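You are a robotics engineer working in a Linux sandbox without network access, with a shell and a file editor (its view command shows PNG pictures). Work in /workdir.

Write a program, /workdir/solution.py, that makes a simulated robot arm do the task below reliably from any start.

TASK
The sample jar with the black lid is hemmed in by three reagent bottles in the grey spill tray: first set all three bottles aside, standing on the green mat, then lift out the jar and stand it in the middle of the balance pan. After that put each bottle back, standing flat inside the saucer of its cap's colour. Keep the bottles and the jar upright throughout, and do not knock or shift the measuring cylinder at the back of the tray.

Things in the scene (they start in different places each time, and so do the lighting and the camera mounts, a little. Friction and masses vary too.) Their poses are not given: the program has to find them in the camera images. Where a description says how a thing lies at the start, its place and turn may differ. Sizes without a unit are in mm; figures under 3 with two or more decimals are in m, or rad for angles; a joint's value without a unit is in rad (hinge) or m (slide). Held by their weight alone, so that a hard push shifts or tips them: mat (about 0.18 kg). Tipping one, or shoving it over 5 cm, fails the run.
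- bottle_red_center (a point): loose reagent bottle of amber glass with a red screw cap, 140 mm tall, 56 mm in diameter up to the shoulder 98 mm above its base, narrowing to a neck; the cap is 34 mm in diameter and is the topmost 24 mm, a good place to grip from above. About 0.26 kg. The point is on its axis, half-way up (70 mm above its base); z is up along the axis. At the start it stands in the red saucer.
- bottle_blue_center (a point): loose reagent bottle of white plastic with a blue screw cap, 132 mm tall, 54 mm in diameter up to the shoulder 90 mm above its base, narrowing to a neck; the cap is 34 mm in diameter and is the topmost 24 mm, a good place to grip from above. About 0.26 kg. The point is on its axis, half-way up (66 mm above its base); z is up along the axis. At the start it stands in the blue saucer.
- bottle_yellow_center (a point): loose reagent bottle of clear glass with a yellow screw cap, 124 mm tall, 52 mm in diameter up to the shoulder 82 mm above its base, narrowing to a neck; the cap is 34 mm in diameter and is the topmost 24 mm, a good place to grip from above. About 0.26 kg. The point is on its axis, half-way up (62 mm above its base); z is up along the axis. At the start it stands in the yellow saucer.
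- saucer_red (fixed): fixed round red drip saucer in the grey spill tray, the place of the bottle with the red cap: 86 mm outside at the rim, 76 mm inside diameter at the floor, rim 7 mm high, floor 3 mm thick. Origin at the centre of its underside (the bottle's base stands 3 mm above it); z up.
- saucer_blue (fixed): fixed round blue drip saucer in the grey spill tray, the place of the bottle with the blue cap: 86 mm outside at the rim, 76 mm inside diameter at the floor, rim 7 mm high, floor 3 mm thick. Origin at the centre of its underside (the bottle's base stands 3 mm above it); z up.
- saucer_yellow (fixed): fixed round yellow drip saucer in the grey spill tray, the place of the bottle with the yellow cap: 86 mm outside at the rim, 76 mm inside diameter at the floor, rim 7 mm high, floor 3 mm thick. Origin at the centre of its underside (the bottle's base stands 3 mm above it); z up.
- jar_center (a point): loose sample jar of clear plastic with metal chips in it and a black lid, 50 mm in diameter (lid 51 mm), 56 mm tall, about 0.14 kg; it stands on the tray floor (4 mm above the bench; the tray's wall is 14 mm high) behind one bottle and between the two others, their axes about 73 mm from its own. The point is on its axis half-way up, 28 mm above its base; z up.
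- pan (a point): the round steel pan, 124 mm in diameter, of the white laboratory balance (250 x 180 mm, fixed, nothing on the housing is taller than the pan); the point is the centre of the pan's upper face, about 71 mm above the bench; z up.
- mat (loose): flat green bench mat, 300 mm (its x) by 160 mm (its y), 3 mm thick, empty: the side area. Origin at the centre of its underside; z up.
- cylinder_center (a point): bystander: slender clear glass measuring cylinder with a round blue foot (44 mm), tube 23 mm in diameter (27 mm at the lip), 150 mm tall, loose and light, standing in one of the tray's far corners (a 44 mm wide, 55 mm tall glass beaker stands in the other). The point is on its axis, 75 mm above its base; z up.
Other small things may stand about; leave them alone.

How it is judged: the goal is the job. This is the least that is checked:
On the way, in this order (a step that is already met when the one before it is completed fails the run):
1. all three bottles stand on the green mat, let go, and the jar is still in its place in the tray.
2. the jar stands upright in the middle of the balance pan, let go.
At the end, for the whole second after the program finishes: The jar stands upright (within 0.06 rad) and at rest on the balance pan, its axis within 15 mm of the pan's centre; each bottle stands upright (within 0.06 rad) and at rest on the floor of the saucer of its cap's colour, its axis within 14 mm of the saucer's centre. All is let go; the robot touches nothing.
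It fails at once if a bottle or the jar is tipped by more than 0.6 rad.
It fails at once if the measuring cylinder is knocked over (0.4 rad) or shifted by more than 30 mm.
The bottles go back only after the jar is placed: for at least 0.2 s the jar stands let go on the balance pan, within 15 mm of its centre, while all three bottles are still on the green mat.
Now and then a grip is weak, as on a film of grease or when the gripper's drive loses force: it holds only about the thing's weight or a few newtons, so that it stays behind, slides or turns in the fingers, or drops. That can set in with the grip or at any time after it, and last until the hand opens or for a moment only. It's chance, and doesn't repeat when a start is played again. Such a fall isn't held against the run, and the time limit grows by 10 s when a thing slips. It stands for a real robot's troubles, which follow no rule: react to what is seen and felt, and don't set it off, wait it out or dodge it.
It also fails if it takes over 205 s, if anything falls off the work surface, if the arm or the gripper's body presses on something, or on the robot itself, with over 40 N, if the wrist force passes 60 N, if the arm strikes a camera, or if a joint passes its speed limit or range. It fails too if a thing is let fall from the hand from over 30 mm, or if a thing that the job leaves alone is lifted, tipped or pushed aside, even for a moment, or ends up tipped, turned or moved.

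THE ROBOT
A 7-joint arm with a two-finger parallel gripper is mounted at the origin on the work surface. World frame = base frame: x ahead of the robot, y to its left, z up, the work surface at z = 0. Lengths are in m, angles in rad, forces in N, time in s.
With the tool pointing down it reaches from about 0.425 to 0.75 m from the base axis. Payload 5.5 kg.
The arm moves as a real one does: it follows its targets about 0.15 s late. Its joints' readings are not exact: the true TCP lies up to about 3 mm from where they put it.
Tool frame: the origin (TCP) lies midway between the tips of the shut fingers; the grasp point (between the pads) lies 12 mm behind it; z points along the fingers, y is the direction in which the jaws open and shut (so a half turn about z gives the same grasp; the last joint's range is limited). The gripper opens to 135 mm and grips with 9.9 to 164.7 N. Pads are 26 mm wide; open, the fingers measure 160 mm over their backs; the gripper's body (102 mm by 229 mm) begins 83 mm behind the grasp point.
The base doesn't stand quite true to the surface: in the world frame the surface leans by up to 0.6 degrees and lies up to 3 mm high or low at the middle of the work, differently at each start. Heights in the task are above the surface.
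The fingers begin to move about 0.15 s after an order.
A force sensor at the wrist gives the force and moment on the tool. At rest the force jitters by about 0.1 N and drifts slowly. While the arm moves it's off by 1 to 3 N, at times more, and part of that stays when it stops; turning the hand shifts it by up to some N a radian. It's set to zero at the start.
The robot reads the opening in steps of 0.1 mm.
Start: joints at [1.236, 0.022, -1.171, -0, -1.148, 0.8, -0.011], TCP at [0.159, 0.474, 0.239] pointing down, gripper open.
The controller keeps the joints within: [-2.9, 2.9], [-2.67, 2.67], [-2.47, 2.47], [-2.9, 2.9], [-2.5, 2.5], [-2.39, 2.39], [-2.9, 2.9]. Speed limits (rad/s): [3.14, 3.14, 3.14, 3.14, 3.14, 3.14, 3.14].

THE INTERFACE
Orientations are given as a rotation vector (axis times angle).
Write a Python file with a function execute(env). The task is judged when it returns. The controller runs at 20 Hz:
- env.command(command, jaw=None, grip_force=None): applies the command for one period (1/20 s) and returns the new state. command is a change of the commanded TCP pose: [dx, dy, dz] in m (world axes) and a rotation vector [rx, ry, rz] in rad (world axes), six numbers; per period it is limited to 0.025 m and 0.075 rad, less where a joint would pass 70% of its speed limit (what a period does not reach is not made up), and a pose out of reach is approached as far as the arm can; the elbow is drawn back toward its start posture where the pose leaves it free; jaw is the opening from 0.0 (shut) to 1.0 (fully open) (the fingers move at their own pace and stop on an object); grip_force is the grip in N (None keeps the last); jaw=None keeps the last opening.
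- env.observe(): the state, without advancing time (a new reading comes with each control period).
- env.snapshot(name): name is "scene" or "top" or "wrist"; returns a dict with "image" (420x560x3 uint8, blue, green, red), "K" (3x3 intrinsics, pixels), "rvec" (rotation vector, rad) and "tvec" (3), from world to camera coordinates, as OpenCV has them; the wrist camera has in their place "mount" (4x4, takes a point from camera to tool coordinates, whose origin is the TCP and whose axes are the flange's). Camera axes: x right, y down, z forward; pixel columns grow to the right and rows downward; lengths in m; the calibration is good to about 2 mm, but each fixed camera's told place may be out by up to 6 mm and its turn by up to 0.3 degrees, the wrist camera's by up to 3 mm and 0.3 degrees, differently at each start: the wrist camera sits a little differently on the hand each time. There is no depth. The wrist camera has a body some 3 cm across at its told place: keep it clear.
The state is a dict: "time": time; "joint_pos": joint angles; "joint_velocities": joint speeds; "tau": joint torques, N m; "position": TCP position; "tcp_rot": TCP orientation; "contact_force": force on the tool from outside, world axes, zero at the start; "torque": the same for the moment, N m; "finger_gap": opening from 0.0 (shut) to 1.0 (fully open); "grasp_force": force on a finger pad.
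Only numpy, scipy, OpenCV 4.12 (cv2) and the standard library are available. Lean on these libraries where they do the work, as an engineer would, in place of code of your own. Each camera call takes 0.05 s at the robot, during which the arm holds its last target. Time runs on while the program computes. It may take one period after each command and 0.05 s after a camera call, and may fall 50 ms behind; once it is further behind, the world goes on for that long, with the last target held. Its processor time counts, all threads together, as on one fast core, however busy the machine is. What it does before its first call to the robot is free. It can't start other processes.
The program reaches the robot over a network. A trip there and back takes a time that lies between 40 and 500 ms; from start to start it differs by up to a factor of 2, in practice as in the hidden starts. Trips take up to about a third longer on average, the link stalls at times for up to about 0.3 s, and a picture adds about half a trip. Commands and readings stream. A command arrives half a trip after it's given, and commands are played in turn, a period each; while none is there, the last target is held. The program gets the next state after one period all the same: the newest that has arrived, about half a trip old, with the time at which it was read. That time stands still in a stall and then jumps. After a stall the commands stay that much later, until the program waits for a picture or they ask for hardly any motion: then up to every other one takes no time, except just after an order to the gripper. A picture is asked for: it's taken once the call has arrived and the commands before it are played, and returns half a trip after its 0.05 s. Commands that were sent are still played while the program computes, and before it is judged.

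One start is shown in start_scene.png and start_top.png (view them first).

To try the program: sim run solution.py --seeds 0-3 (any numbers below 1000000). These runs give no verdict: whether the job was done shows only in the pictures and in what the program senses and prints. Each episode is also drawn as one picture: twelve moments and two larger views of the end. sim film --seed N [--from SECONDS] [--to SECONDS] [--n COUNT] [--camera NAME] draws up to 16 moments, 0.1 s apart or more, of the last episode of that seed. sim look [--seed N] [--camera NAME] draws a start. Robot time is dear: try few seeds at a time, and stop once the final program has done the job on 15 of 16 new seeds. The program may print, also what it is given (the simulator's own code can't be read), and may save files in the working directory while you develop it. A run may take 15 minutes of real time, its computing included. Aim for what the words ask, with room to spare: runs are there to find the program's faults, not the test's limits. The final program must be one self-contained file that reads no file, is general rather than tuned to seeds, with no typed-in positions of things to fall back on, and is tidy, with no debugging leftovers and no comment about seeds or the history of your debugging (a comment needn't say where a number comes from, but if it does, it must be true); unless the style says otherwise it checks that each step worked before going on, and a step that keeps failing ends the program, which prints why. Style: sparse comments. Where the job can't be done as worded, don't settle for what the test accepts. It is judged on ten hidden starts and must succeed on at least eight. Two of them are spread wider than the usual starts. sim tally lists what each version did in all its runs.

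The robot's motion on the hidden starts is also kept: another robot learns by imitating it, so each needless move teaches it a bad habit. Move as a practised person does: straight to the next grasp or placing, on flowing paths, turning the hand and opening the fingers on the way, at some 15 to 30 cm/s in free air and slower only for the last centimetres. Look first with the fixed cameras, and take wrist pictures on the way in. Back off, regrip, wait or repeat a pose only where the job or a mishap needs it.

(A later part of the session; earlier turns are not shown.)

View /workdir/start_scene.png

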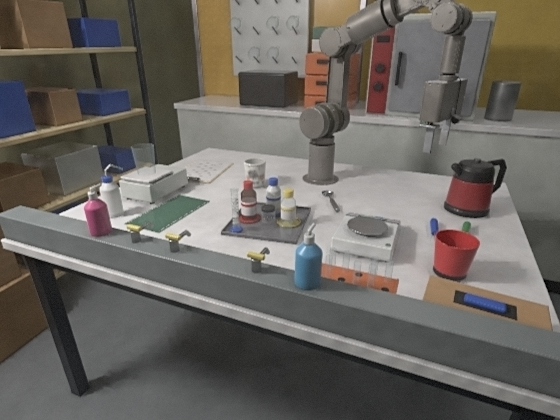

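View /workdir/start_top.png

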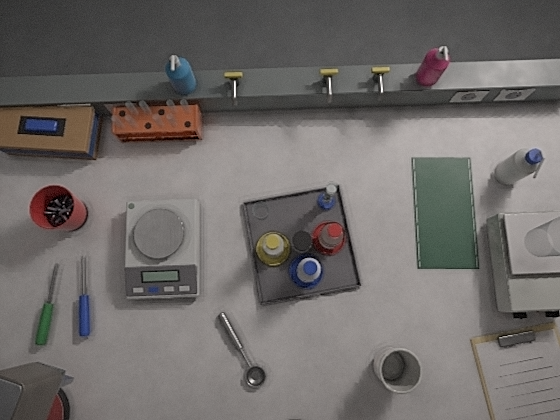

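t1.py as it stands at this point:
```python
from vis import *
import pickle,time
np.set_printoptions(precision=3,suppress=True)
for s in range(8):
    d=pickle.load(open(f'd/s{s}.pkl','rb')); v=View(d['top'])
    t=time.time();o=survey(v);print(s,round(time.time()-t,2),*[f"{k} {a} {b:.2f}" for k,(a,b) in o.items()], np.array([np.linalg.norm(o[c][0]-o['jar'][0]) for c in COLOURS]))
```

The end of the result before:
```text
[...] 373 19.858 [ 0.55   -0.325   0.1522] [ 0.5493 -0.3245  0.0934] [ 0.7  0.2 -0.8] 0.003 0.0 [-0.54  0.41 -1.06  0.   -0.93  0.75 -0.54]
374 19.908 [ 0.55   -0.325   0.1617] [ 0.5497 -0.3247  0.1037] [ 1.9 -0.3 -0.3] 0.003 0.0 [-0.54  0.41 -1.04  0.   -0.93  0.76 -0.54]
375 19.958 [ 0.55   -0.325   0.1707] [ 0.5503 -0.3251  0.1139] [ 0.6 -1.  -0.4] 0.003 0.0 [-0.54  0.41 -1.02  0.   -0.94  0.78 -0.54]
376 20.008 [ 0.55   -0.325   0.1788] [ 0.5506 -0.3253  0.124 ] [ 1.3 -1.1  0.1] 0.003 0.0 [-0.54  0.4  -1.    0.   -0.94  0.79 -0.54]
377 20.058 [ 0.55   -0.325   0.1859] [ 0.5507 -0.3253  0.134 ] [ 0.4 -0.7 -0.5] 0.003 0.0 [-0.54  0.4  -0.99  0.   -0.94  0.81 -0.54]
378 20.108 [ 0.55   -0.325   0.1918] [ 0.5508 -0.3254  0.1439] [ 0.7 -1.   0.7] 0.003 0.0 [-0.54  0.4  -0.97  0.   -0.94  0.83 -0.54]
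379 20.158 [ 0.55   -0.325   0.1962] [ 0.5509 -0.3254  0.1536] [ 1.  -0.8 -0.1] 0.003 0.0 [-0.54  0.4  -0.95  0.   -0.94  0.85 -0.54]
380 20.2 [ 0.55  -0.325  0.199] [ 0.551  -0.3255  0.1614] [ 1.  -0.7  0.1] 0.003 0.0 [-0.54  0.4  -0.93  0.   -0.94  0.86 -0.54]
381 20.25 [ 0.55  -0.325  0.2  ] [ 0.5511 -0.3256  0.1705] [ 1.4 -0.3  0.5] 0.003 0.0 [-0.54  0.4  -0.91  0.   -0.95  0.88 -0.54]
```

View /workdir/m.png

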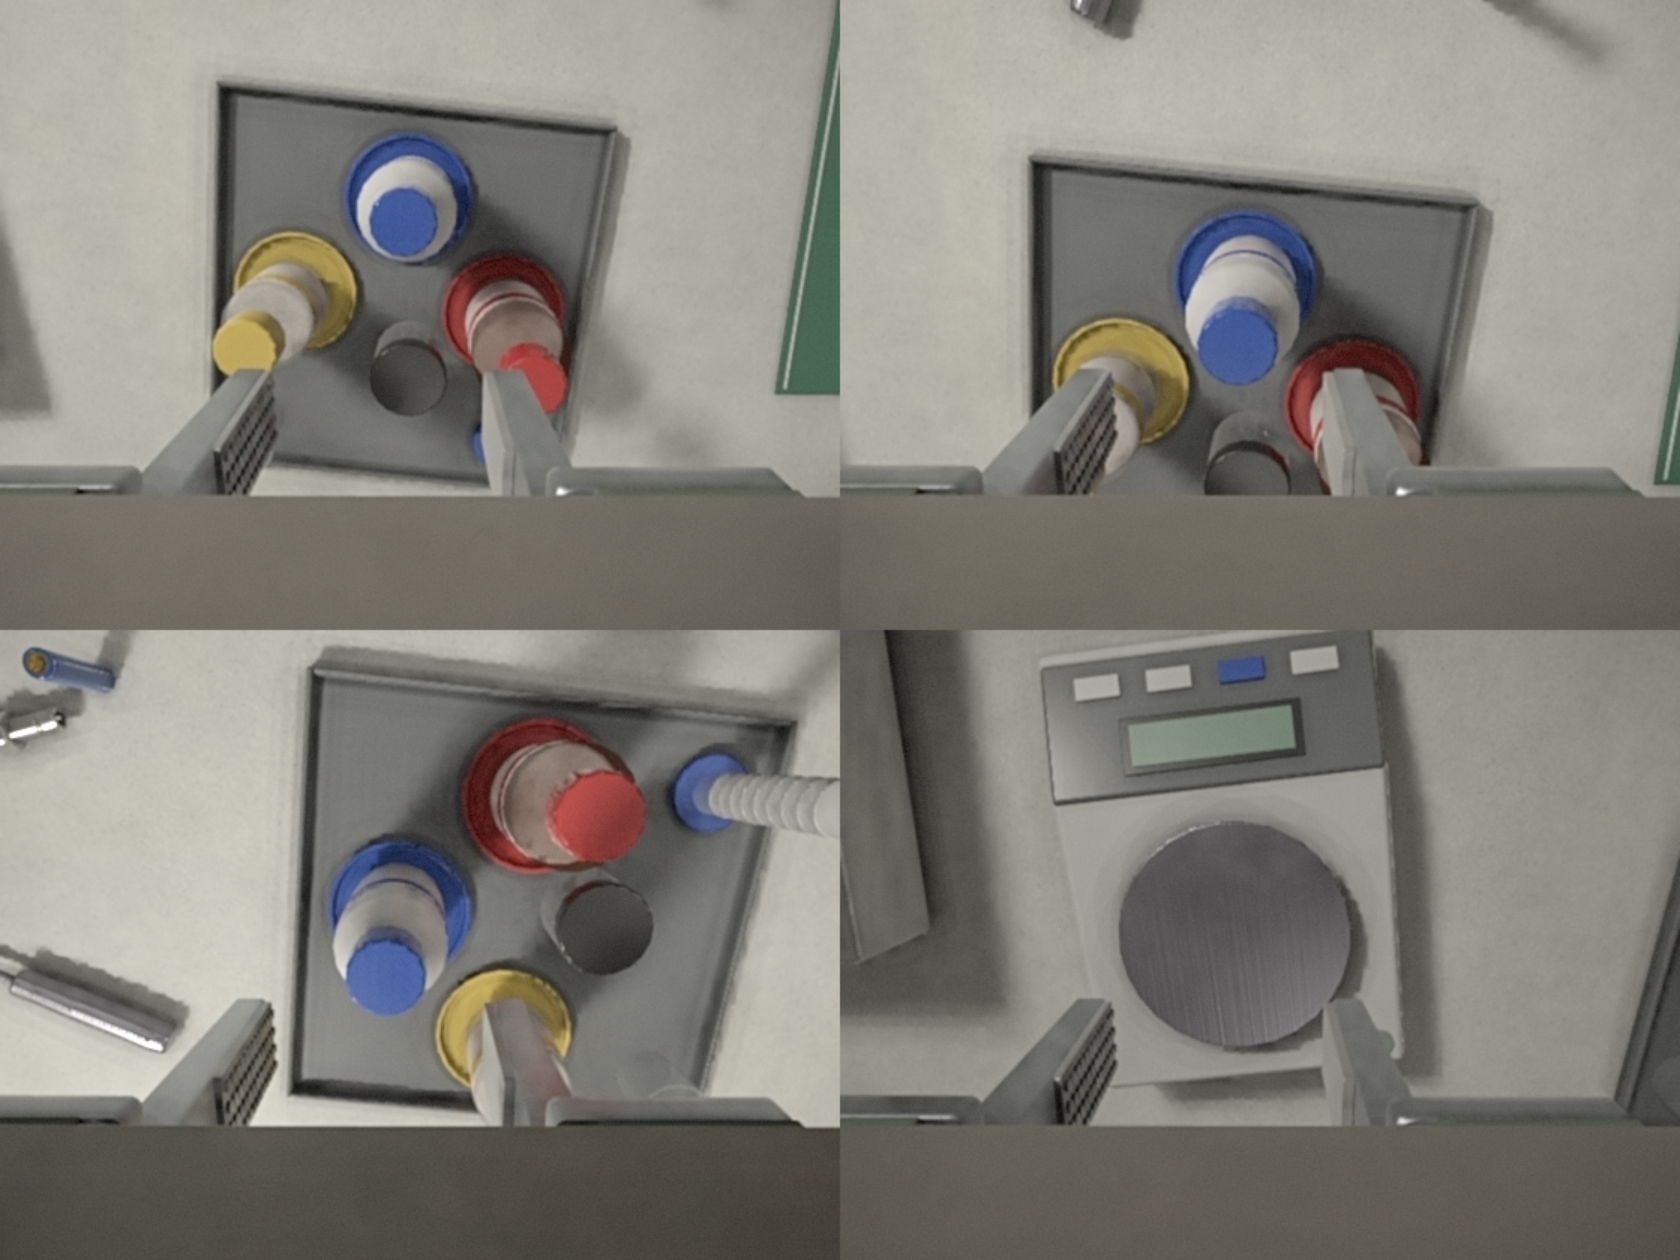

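```bash
cd /workdir; cat > solution.py <<'E'
"""Set three bottles aside, stand the jar on the balance, and put the bottles back."""
from dataclasses import dataclass

import cv2
import numpy as np
from scipy.ndimage import gaussian_filter1d
from scipy.spatial.distance import cdist
from scipy.spatial.transform import Rotation

DT = 0.05
STROKE = 0.135
REACH = (0.42, 0.75)
MAT_Z, TRAY_Z, SAUCER_Z, RIM_Z, PAN_Z = 0.003, 0.004, 0.007, 0.011, 0.071
SAUCER_R, PAN_R = 0.043, 0.062
CYLINDER_R, CYLINDER_TOP = 0.018, 0.154
BODY_HALF, BODY_ABOVE_TCP = np.array([0.051, 0.115]), 0.095
BOTTLES = {"red": (0.140, 0.028), "blue": (0.132, 0.027), "yellow": (0.124, 0.026)}
FACING = np.pi      # hand yaw that keeps the wrist camera on the robot's side
BITE = 0.020        # fingertips below the top of a gripped thing
CARRY_Z = 0.075     # underside of a carried thing: above the jar, the beaker and small clutter
GRIP, LIGHT_GRIP = 25.0, 10.0
SPEED, TURN_RATE = 0.26, 1.0
TRIES = 5


class Failure(Exception):
    """The job cannot go on."""


class Mishap(Exception):
    """A step went wrong and can be tried again."""


@dataclass
class Spot:
    xy: np.ndarray
    z: float
    doubt: float    # how far z may be out


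@dataclass
class Thing:
    name: str
    height: float
    radius: float
    cap_radius: float
    cap_depth: float
    xy: np.ndarray
    z: float

    @property
    def top(self):
        return self.z + self.height

    @property
    def opening(self):
        return 2 * self.cap_radius + 0.028


def unit(angle):
    return np.stack([np.cos(angle), np.sin(angle)], -1)


def length(v):
    return np.linalg.norm(v, axis=-1)


def wrap(angle):
    return (angle + np.pi) % (2 * np.pi) - np.pi


def grid(half, step):
    ticks = np.arange(-round(half / step), round(half / step) + 1) * step
    return np.stack(np.meshgrid(ticks, ticks), -1).reshape(-1, 2)


# ---------------------------------------------------------------- seeing

def tint(image, colour):
    b, g, r = cv2.split(image)
    lead = {"red": r - np.maximum(g, b), "blue": b - np.maximum(g, r),
            "yellow": np.minimum(r, g) - b, "green": g - np.maximum(r, b)}[colour]
    return lead / (np.maximum(np.maximum(r, g), b) + 15)


def darkness(image):
    return -0.5 * np.log(cv2.cvtColor(image, cv2.COLOR_BGR2GRAY) + 15)


class View:
    def __init__(self, shot, state=None):
        self.image = shot["image"].astype(np.float32)
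        if state is None:
            turn = Rotation.from_rotvec(np.ravel(shot["rvec"])).as_matrix()
            self.eye = -turn.T @ np.ravel(shot["tvec"])
        else:
            tool, mount = Rotation.from_rotvec(state["tcp_rot"]).as_matrix(), np.asarray(shot["mount"])
            turn = (tool @ mount[:3, :3]).T
            self.eye = state["position"] + tool @ mount[:3, 3]
        self.KR = np.asarray(shot["K"]) @ turn

    def sample(self, feature, xy, z):
        q = (xy - self.eye[:2]) @ self.KR[:, :2].T + np.multiply.outer(z - self.eye[2], self.KR[:, 2])
        pixels = (q[..., :2] / q[..., 2:]).astype(np.float32)
        return cv2.remap(feature, pixels, None, cv2.INTER_LINEAR, borderMode=cv2.BORDER_REPLICATE)

    def outline(self, feature, guess, span, z, radius, depth=0.0, signed=True):
        """Centre and score (0..1) of an upright cylinder's silhouette, its top face at height z."""
        feature = cv2.GaussianBlur(feature, (0, 0), 1.0)
        pixel = (self.eye[2] - z) / np.linalg.norm(np.cross(self.KR[0], self.KR[2]))
        normals = unit(np.linspace(0, 2 * np.pi, 48, endpoint=False))
        best = np.asarray(guess)
        for half, step in ((span, 2.5 * pixel), (2.5 * pixel, 0.4 * pixel)):
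            centres = best + grid(half, step)
            facing = normals @ (self.eye[:2] - best) > radius
            heights = z - depth * facing
            inside, outside = (self.sample(feature, centres[:, None] + r * normals, heights)
                               for r in (radius - 1.5 * pixel, radius + 1.5 * pixel))
            edge = inside - outside if signed else abs(inside - outside)
            score = (edge / (abs(edge) + 0.06)).mean(1)
            best = centres[score.argmax()]
        return best, score.max()

    def cap(self, thing, span):
        feature = darkness(self.image) if thing.name == "jar" else tint(self.image, thing.name)
        return self.outline(feature, thing.xy, span, thing.top, thing.cap_radius, thing.cap_depth)

    def saucer(self, colour, guess, span):
        return self.outline(tint(self.image, colour), guess, span, RIM_Z, SAUCER_R)

    def pan(self, guess, span):
        return self.outline(darkness(self.image), guess, span, PAN_Z, PAN_R, signed=False)


class BenchMap:
    """A picture redrawn as a map of the arm's reach at one height."""
    STEP = 0.0025

    def __init__(self, view, z):
        xs, ys = np.arange(0.15, 0.9, self.STEP), np.arange(-0.66, 0.66, self.STEP)
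        self.xy = np.stack(np.meshgrid(xs, ys), -1)
        self.image = view.sample(view.image, self.xy, z)
        self.reachable = abs(length(self.xy) - np.mean(REACH)) < np.ptp(REACH) / 2 + 0.05

    def offsets(self, radius):
        n = int(radius / self.STEP) + 1
        y, x = np.mgrid[-n:n + 1, -n:n + 1] * self.STEP
        return np.hypot(x, y), np.arctan2(y, x)

    def ring(self, values, inner, outer):
        r, _ = self.offsets(outer)
        kernel = ((r >= inner) & (r <= outer)).astype(np.float32)
        return cv2.filter2D(values, -1, kernel / kernel.sum())

    def roundness(self, values, radius):
        values = cv2.GaussianBlur(values, (0, 0), 0.8)
        gx, gy = cv2.Sobel(values, -1, 1, 0), cv2.Sobel(values, -1, 0, 1)
        power = gx * gx + gy * gy + 0.06 ** 2
        r, angle = self.offsets(radius + 3 * self.STEP)
        kernel = np.exp(-0.5 * ((r - radius) / self.STEP) ** 2)
        kernel /= kernel.sum()
        return (cv2.filter2D((gx * gx - gy * gy) / power, -1, kernel * np.cos(2 * angle))
                + cv2.filter2D(2 * gx * gy / power, -1, kernel * np.sin(2 * angle)))

    def peak(self, score, allowed, least, what):
        score = np.where(allowed, score, -np.inf)
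        if score.max() < least:
            raise Mishap(f"the {what} is not to be seen")
        return self.xy.reshape(-1, 2)[score.argmax()]


def find_saucers(view, bench):
    rings = {}
    for colour in BOTTLES:
        amount = np.clip(tint(bench.image, colour), 0, 0.25)
        rings[colour] = bench.ring(amount, 0.031, 0.042) - bench.ring(amount, 0.047, 0.056)
    window = np.ones((int(0.36 / bench.STEP) | 1,) * 2, np.uint8)
    together = np.minimum.reduce([cv2.dilate(r, window) for r in rings.values()])
    allowed = bench.reachable & (together > 0.8 * together.max())
    return {c: view.saucer(c, bench.peak(r, allowed, 0.08, f"{c} saucer"), 0.006)[0]
            for c, r in rings.items()}


def find_cylinder(view, bench, jar, blue):
    behind_cap = view.eye[:2] + (blue.xy - view.eye[:2]) * view.eye[2] / (view.eye[2] - blue.top)
    elsewhere = (length(bench.xy - blue.xy) > 0.047) & (length(bench.xy - behind_cap) > 0.024)
    foot = np.clip(tint(bench.image, "blue"), 0, 0.2) * elsewhere
    score = bench.ring(foot, 0.010, 0.022) - bench.ring(foot, 0.025, 0.032)
    return bench.peak(score, abs(length(bench.xy - jar) - 0.135) < 0.06, 0.03, "measuring cylinder")


def find_pan(view):
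    bench = BenchMap(view, PAN_Z)
    dark = darkness(bench.image)
    b, g, r = cv2.split(bench.image)
    brightest = np.maximum(np.maximum(b, g), r)
    coloured = (brightest - np.minimum(np.minimum(b, g), r)) / (brightest + 15)
    rough = abs(cv2.Laplacian(cv2.GaussianBlur(dark, (0, 0), 1.0), -1))
    score = bench.roundness(dark, PAN_R) - bench.ring(coloured, 0, 0.075) - 10 * bench.ring(rough, 0, 0.05)
    return bench.peak(score, bench.reachable, 0.2, "balance pan")


def find_mat_places(bench, tray):
    """Three free places on the mat, the one farthest from the tray first."""
    grey = np.median(bench.image[bench.reachable], axis=0)
    green = cv2.GaussianBlur(tint(bench.image * (grey.mean() / grey), "green"), (0, 0), 0.7)
    level = bench.ring(np.minimum(green, 0.3), 0, 0.06)
    seed = bench.peak(level, bench.reachable, 0.03, "mat")
    _, labels = cv2.connectedComponents((green > 0.45 * level[bench.reachable].max()).astype(np.uint8))
    mat = labels == np.bincount(labels[length(bench.xy - seed) < 0.05], minlength=2)[1:].argmax() + 1
    room = cv2.distanceTransform(mat.astype(np.uint8), cv2.DIST_L2, 5)[::5, ::5] * bench.STEP
    xy = bench.xy[::5, ::5]
    usable = (room > 0.036) & (length(xy) > REACH[0] + 0.02) & (length(xy) < REACH[1] - 0.015)
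    xy, room = xy[usable], room[usable]
    if not 3 <= len(xy) <= 250:
        raise Mishap("the mat is not to be seen")
    single = length(xy - tray) + 20 * np.maximum(0.056 - room, 0)
    apart = cdist(xy, xy)
    pair = np.where(apart > 0.072, 8 * np.maximum(0.087 - apart, 0), np.inf) + (single + single[:, None]) / 2
    pair = pair.astype(np.float32)
    cost = pair[:, :, None] + pair[:, None, :] + pair[None, :, :]
    if not np.isfinite(cost.min()):
        raise Mishap("there is no room for three bottles on the mat")
    chosen = xy[list(np.unravel_index(cost.argmin(), cost.shape))]
    return sorted(chosen, key=lambda p: -length(p - tray))


# ---------------------------------------------------------------- paths: rows of x, y, z, yaw

def bezier(a, b, c, n=12):
    u = np.linspace(0, 1, n)[:, None]
    return (1 - u) ** 2 * np.asarray(a) + 2 * u * (1 - u) * np.asarray(b) + u ** 2 * np.asarray(c)


def arch(start, goal, rise, drop, level, bend, corner):
    """Straight up by rise, across at level, bowed sideways by bend, and straight down by drop."""
    across = goal[:2] - start[:2]
    span = max(length(across), 1e-6)
    c = min(corner / span, 0.5)
    u, z = np.vstack([[0, start[2]], bezier([0, start[2] + rise], [0, level], [c, level]),
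                      np.linspace([c, level], [1 - c, level], 24),
                      bezier([1 - c, level], [1, level], [1, goal[2] + drop]), [1, goal[2]]]).T
    side = np.array([-across[1], across[0]]) / span
    xy = start[:2] + np.outer(u, across) + np.outer(4 * bend * u * (1 - u), side)
    return np.column_stack([xy, z, start[3] + (goal[3] - start[3]) * u * u * (3 - 2 * u)])


def body_gap(xy, yaw, point):
    offset = point - xy
    local = np.stack([(offset * unit(yaw)).sum(-1), (offset * unit(yaw + np.pi / 2)).sum(-1)], -1)
    return length(np.maximum(abs(local) - BODY_HALF, 0))


def clearance(path, obstacles, opening, load):
    """Least room, beside or above any obstacle, beyond what the path's ends leave."""
    xy, z, yaw = path[:, :2], path[:, 2], path[:, 3]
    finger = unit(yaw + np.pi / 2) * (opening / 2 + 0.006)
    worst = np.inf
    for centre, radius, top in obstacles:
        parts = [(np.minimum(length(xy + finger - centre), length(xy - finger - centre)) - 0.014, z),
                 (body_gap(xy, yaw, centre), z + BODY_ABOVE_TCP)]
        if load:
            parts.append((length(xy - centre) - load.radius, z + BITE - load.height))
        for beside, underside in parts:
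            room = np.maximum(beside - radius, 1.5 * (underside - top))
            worst = min(worst, room.min() - min(0.025, room[0] - 0.004, room[-1] - 0.004))
    return worst


def plan(start, goal, rise, drop, lowest, obstacles, opening, load=None):
    lowest = max(lowest, start[2] + rise, goal[2] + drop)
    shapes = [(lift + 1.2 * abs(bend) + 0.3 * (0.12 - corner), lowest + lift, bend, corner)
              for lift in (0, 0.02, 0.05, 0.1, 0.13) for corner in (0.12, 0.06, 0.025)
              for bend in (0, 0.02, -0.02, 0.04, -0.04, 0.07, -0.07)]
    for _, level, bend, corner in sorted(shapes):
        path = arch(start, goal, rise, drop, level, bend, corner)
        radius = length(path[:, :2])
        within = (radius.min() >= min(REACH[0], radius[0], radius[-1]) - 0.02
                  and radius.max() <= max(REACH[1], radius[0], radius[-1]))
        if within and clearance(path, obstacles, opening, load) >= 0:
            return path
    raise Failure("there is no free path")


def timed(path, end_speed):
    """The path as one pose per period, with gentle starts and stops."""
    steps = np.diff(path, axis=0)
    along = np.r_[0, np.cumsum(np.maximum(length(steps[:, :3]), abs(steps[:, 3]) * SPEED / TURN_RATE) + 1e-9)]
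    done, speed, marks = 0.0, 0.0, [0.0]
    while done < along[-1]:
        speed = min(SPEED, speed + 0.6 * DT, np.sqrt(end_speed ** 2 + 2 * 0.4 * (along[-1] - done)))
        done += speed * DT
        marks.append(done)
    poses = np.column_stack([np.interp(marks, along, column) for column in path.T])
    return gaussian_filter1d(np.pad(poses, ((1, 3), (0, 0)), "edge"), 1.2, axis=0, mode="nearest", radius=3)


# ---------------------------------------------------------------- the arm

class Arm:
    def __init__(self, env):
        self.env = env
        self.state = env.observe()
        self.turn = Rotation.from_rotvec(self.state["tcp_rot"])
        x_axis = self.turn.apply([1, 0, 0])
        self.pose = np.r_[self.state["position"], FACING + wrap(np.arctan2(x_axis[1], x_axis[0]) - FACING)]
        self.opening, self.grip = STROKE, GRIP
        self.delay = 0.6    # from a command to its reading; measured on every long move

    @property
    def gap(self):
        return self.state["finger_gap"] * STROKE

    @property
    def push(self):
        return self.state["contact_force"][2]

    def step(self, pose=None):
        pose = self.pose if pose is None else pose
        turn = Rotation.from_euler("xz", [np.pi, pose[3]])
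        command = np.r_[pose[:3] - self.pose[:3], (turn * self.turn.inv()).as_rotvec()]
        self.state = self.env.command(command, jaw=self.opening / STROKE, grip_force=self.grip)
        self.pose, self.turn = pose, turn

    def follow(self, path, watch=None, end_speed=0.0):
        """Run along the path; brake and return False as soon as watch() is true."""
        poses, delays = timed(path, end_speed), []
        for i, pose in enumerate(poses):
            stride = pose - self.pose
            self.step(pose)
            if watch and watch():
                for share in (0.6, 0.3, 0.1) if stride[2] > -0.001 else ():
                    self.step(self.pose + share * stride)
                return False
            if i > 20 and length(stride[:3]) > 0.15 * DT:
                delays.append((i - length(poses[:i + 1, :3] - self.state["position"]).argmin()) * DT)
        if len(delays) > 5:
            self.delay = max(np.median(delays), 0.2)
        return True

    def wait(self, until, seconds):
        for _ in range(int(seconds / DT)):
            self.step()
            if until():
                return True
        return False

    def look(self):
        self.step()
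        self.step()
        shot = self.env.snapshot("wrist")
        self.state = self.env.observe()
        return View(shot, self.state)


# ---------------------------------------------------------------- the job

class Job:
    def __init__(self, env):
        self.arm = Arm(env)
        for _ in range(TRIES):
            try:
                self.survey(View(env.snapshot("top")))
                return
            except Mishap as mishap:
                reason = mishap
        raise Failure(reason)

    def survey(self, view):
        bench = BenchMap(view, RIM_Z)
        saucers = find_saucers(view, bench)
        self.saucers = {c: Spot(xy, SAUCER_Z, 0.003) for c, xy in saucers.items()}
        self.bottles = [Thing(c, *BOTTLES[c], 0.017, 0.024, xy, SAUCER_Z) for c, xy in saucers.items()]
        for bottle in self.bottles:
            bottle.xy = view.cap(bottle, 0.008)[0]
        corners = np.array([b.xy for b in self.bottles])
        centre = np.linalg.solve(2 * (corners[1:] - corners[0]), (length(corners) ** 2)[1:] - length(corners[0]) ** 2)
        self.jar = Thing("jar", 0.056, 0.0255, 0.0255, 0.010, centre, TRAY_Z)
        self.cylinder = Spot(find_cylinder(view, bench, centre, self.bottles[1]), TRAY_Z, 0)
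        self.pan = Spot(find_pan(view), PAN_Z, 0.007)
        self.places = [Spot(xy, MAT_Z, 0.006) for xy in find_mat_places(bench, centre)]
        self.bottles.sort(key=lambda b: length(b.xy - self.places[1].xy))
        self.aligned = False

    def obstacles(self, skip=None):
        things = [(t.xy, t.radius, t.top) for t in self.bottles + [self.jar] if t is not skip]
        return things + [(self.cylinder.xy, CYLINDER_R, CYLINDER_TOP), (self.pan.xy, PAN_R, PAN_Z)]

    def grasp_yaw(self, thing):
        """The least turn of the hand that keeps its body away from everything tall."""
        underside = thing.top - BITE + BODY_ABOVE_TCP
        yaws = FACING + np.linspace(-1.5, 1.5, 61)
        room = np.full(len(yaws), 0.035)
        for centre, radius, top in self.obstacles(thing):
            if top > underside - 0.02:
                room = np.minimum(room, body_gap(thing.xy, yaws, centre) - radius)
        return yaws[np.argmax(room - 0.005 * abs(yaws - FACING))]

    def travel(self, xy, z, yaw):
        arm = self.arm
        below = [top for centre, _, top in self.obstacles() if length(centre - arm.pose[:2]) < 0.06]
        rise = max(max(below, default=0) + 0.01 - arm.pose[2], 0)
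        lowest = max(arm.pose[2] + rise + 0.03 * (rise > 0), z + 0.01)
        arm.follow(plan(arm.pose, np.r_[xy, z, yaw], rise, 0, lowest, self.obstacles(), arm.opening))

    def refine_saucer(self, view, colour):
        saucer = self.saucers[colour]
        xy, score = view.saucer(colour, saucer.xy, 0.022)
        print("saucer", colour, (xy - saucer.xy).round(4), round(score, 2))
        if score < 0.25:
            return
        if not self.aligned:    # carry the top camera's error over to all it has seen
            shift, self.aligned = xy - saucer.xy, True
            for item in [*self.saucers.values(), *self.places, *self.bottles, self.jar, self.pan, self.cylinder]:
                item.xy = item.xy + shift
        saucer.xy = xy

    def pick(self, thing):
        arm = self.arm
        arm.opening = thing.opening
        self.travel(thing.xy, thing.top + 0.045, self.grasp_yaw(thing))
        view = arm.look()
        if thing.name in self.saucers and length(thing.xy - self.saucers[thing.name].xy) < 0.02:
            self.refine_saucer(view, thing.name)
        xy, score = view.cap(thing, 0.025)
        print("cap", thing.name, (xy - thing.xy).round(4), round(score, 2), "t", round(arm.state["time"], 1), "delay", arm.delay)
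        if score < 0.35:
            xy, score = view.cap(thing, 0.09)
            if score < 0.35:
                raise Failure(f"the {thing.name} is not standing where it should be")
            thing.xy = xy
            raise Mishap("it stands elsewhere")
        thing.xy = xy
        self.idle = arm.push
        goal = np.r_[xy, thing.top - BITE, self.grasp_yaw(thing)]
        above = np.r_[xy, thing.top + 0.005, goal[3]]
        path = np.vstack([bezier(arm.pose, above + [0, 0, 0.02, 0], above), goal])
        if not arm.follow(path, lambda: arm.push > self.idle + 10):
            raise Mishap("the fingers met something on the way down")
        arm.opening, arm.grip = 0.0, GRIP
        arm.wait(lambda: arm.state["grasp_force"] > 0.4 * GRIP and self.holds(thing), 1.5)
        if not self.holds(thing):
            raise Mishap("the fingers did not close on it")

    def holds(self, thing):
        return abs(self.arm.gap - 2 * thing.cap_radius) < 0.004

    def carry(self, thing, spot):
        arm = self.arm
        hang = thing.height - BITE

        def move(path, **options):
            arm.follow(path, lambda: not self.holds(thing) or touching(10), **options)
            if not self.holds(thing):
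                thing.xy = arm.state["position"][:2]
                raise Mishap("it slipped from the fingers")

        def touching(force):
            return arm.push > self.idle + force

        stop = 0.03 if spot is self.pan else spot.doubt
        goal = np.r_[spot.xy, spot.z + hang + stop, arm.pose[3]]
        path = plan(arm.pose, goal, 0.028, 0.03 - stop, CARRY_Z + hang, self.obstacles(thing), 2 * thing.cap_radius, thing)
        arm.grip = 12.0
        move(path)
        if spot is self.pan:
            xy, score = arm.look().pan(spot.xy, 0.015)
            print("pan", (xy - spot.xy).round(4), round(score, 2))
            if score > 0.25:
                spot.xy = xy
            goal = np.r_[spot.xy, spot.z + hang + spot.doubt, arm.pose[3]]
            move(bezier(arm.pose, goal + [0, 0, 0.012, 0], goal))
        stride = np.array([0, 0, 0.004 / arm.delay * DT, 0])
        while not touching(4):
            if not self.holds(thing) or arm.pose[2] < spot.z + hang - 0.018:
                thing.xy, thing.z = arm.pose[:2], spot.z
                raise Mishap("it was not felt to touch down")
            arm.step(arm.pose - stride)
        error = arm.state["position"][2] - hang - spot.z
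        print("down", thing.name, round(error, 4), "t", round(arm.state["time"], 1))
        thing.xy, thing.z = arm.pose[:2], spot.z + np.clip(error, -0.01, spot.doubt)
        arm.opening = thing.opening
        if not arm.wait(lambda: arm.gap > 2 * thing.cap_radius + 0.004, 2.0):
            raise Failure("the fingers do not open")

    def transfer(self, thing, spot):
        for _ in range(TRIES):
            try:
                self.pick(thing)
                self.carry(thing, spot)
                return
            except Mishap as mishap:
                reason = mishap
                print(f"{thing.name}: {mishap}", self.arm.state["time"])
        raise Failure(f"{thing.name}: {reason}")

    def run(self):
        for bottle, place in zip(self.bottles, self.places):
            self.transfer(bottle, place)
            for other in self.places:
                other.z, other.doubt = bottle.z, 0.003
        self.transfer(self.jar, self.pan)
        for bottle in reversed(self.bottles):
            self.transfer(bottle, self.saucers[bottle.name])
        self.travel(self.arm.pose[:2], 0.22, FACING)
        self.arm.look()


def execute(env):
    try:
        Job(env).run()
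    except Failure as failure:
        print(f"Stopped: {failure}")
E
cat > dev.py <<'E'
import pickle, time, types, sys, traceback
import numpy as np
S=types.ModuleType('S'); sys.modules['S']=S
exec(compile(open('/workdir/solution.py').read(),'solution.py','exec'),S.__dict__)
class Rec:
    def __init__(s,env): s.env=env; s.log=[]; s.shots=[]
    def observe(s): return s.env.observe()
    def command(s,c,jaw=None,grip_force=None):
        st=s.env.command(c,jaw=jaw,grip_force=grip_force); s.log.append((np.array(c),jaw,grip_force,st)); return st
    def snapshot(s,n):
        r=s.env.snapshot(n); s.shots.append((n,r,s.env.observe(),len(s.log))); return r
def execute(env):
    r=Rec(env)
    try: S.execute(r)
    except Exception: traceback.print_exc(file=sys.stdout); raise
    finally: pickle.dump((r.log,r.shots),open('/workdir/d/last.pkl','wb'))
E
cat > go.sh <<'E'
for s in "$@"; do rm -f d/last.pkl; sim run dev.py --seeds $s | grep -v "^1 run"; mv d/last.pkl d/r$s.pkl; done
E
cat > t1.py <<'E'
from solution import *
import pickle,time,sys
np.set_printoptions(precision=3,suppress=True)
ims=[]
def draw(v,im,xy,z,r,col):
    p=np.c_[xy+r*unit(np.linspace(0,6.3,40)),np.full(40,z)]; q=(p-v.eye)@v.KR.T; q=q[:,:2]/q[:,2:]
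    cv2.polylines(im,[((q+.5)*2*16-8).astype(np.int32)],True,col,1,cv2.LINE_AA,4)
def show(shot):
    v=View(shot); j=Job.__new__(Job)
    t=time.process_time();j.survey(v);print(round(time.process_time()-t,2),np.array([length(b.xy-j.jar.xy) for b in j.bottles]),np.array([length(b.xy-j.saucers[b.name].xy) for b in j.bottles]),j.cylinder.xy-j.jar.xy, j.jar.xy, round(j.grasp_yaw(j.jar)-FACING,2))
    im=cv2.resize(shot['image'],None,fx=2,fy=2)
    for b in j.bottles+[j.jar]: draw(v,im,b.xy,b.top,b.cap_radius,(255,255,255))
    for b in j.saucers.values(): draw(v,im,b.xy,RIM_Z,SAUCER_R,(0,255,0))
    for b in j.places: draw(v,im,b.xy,0,.028,(0,255,255))
    draw(v,im,j.pan.xy,PAN_Z,PAN_R,(0,0,255));draw(v,im,j.cylinder.xy,0.008,.022,(0,0,255))
    return im[220:620,150:1050]
if __name__=='__main__':
    ims=[show(pickle.load(open(f'd/s{s}.pkl','rb'))['top']) for s in range(8)]
    cv2.imwrite('m.png',np.vstack([np.hstack(ims[i:i+2]) for i in range(0,8,2)]))
E
python3 t1.py
```

View /workdir/m.png

```text
0.73 [0.073 0.073 0.073] [0.001 0.005 0.001] [0.116 0.062] [0.576 0.021] 0.0
0.81 [0.07 0.07 0.07] [0.003 0.006 0.004] [0.067 0.111] [0.571 0.126] 0.0
0.72 [0.073 0.073 0.073] [0.003 0.002 0.002] [0.105 0.069] [0.667 0.049] 0.0
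0.71 [0.072 0.072 0.072] [0.002 0.003 0.002] [0.095 0.089] [0.597 0.053] 0.0
0.7 [0.072 0.072 0.072] [0.004 0.003 0.001] [0.102 0.063] [0.698 0.032] 0.0
0.7 [0.075 0.075 0.075] [0.    0.003 0.004] [0.101 0.073] [0.579 0.067] 0.0
0.7 [0.075 0.075 0.075] [0.003 0.004 0.002] [ 0.078 -0.09 ] [0.677 0.023] 0.0
0.71 [0.07 0.07 0.07] [0.004 0.003 0.004] [0.107 0.071] [0.541 0.109] 0.0
```

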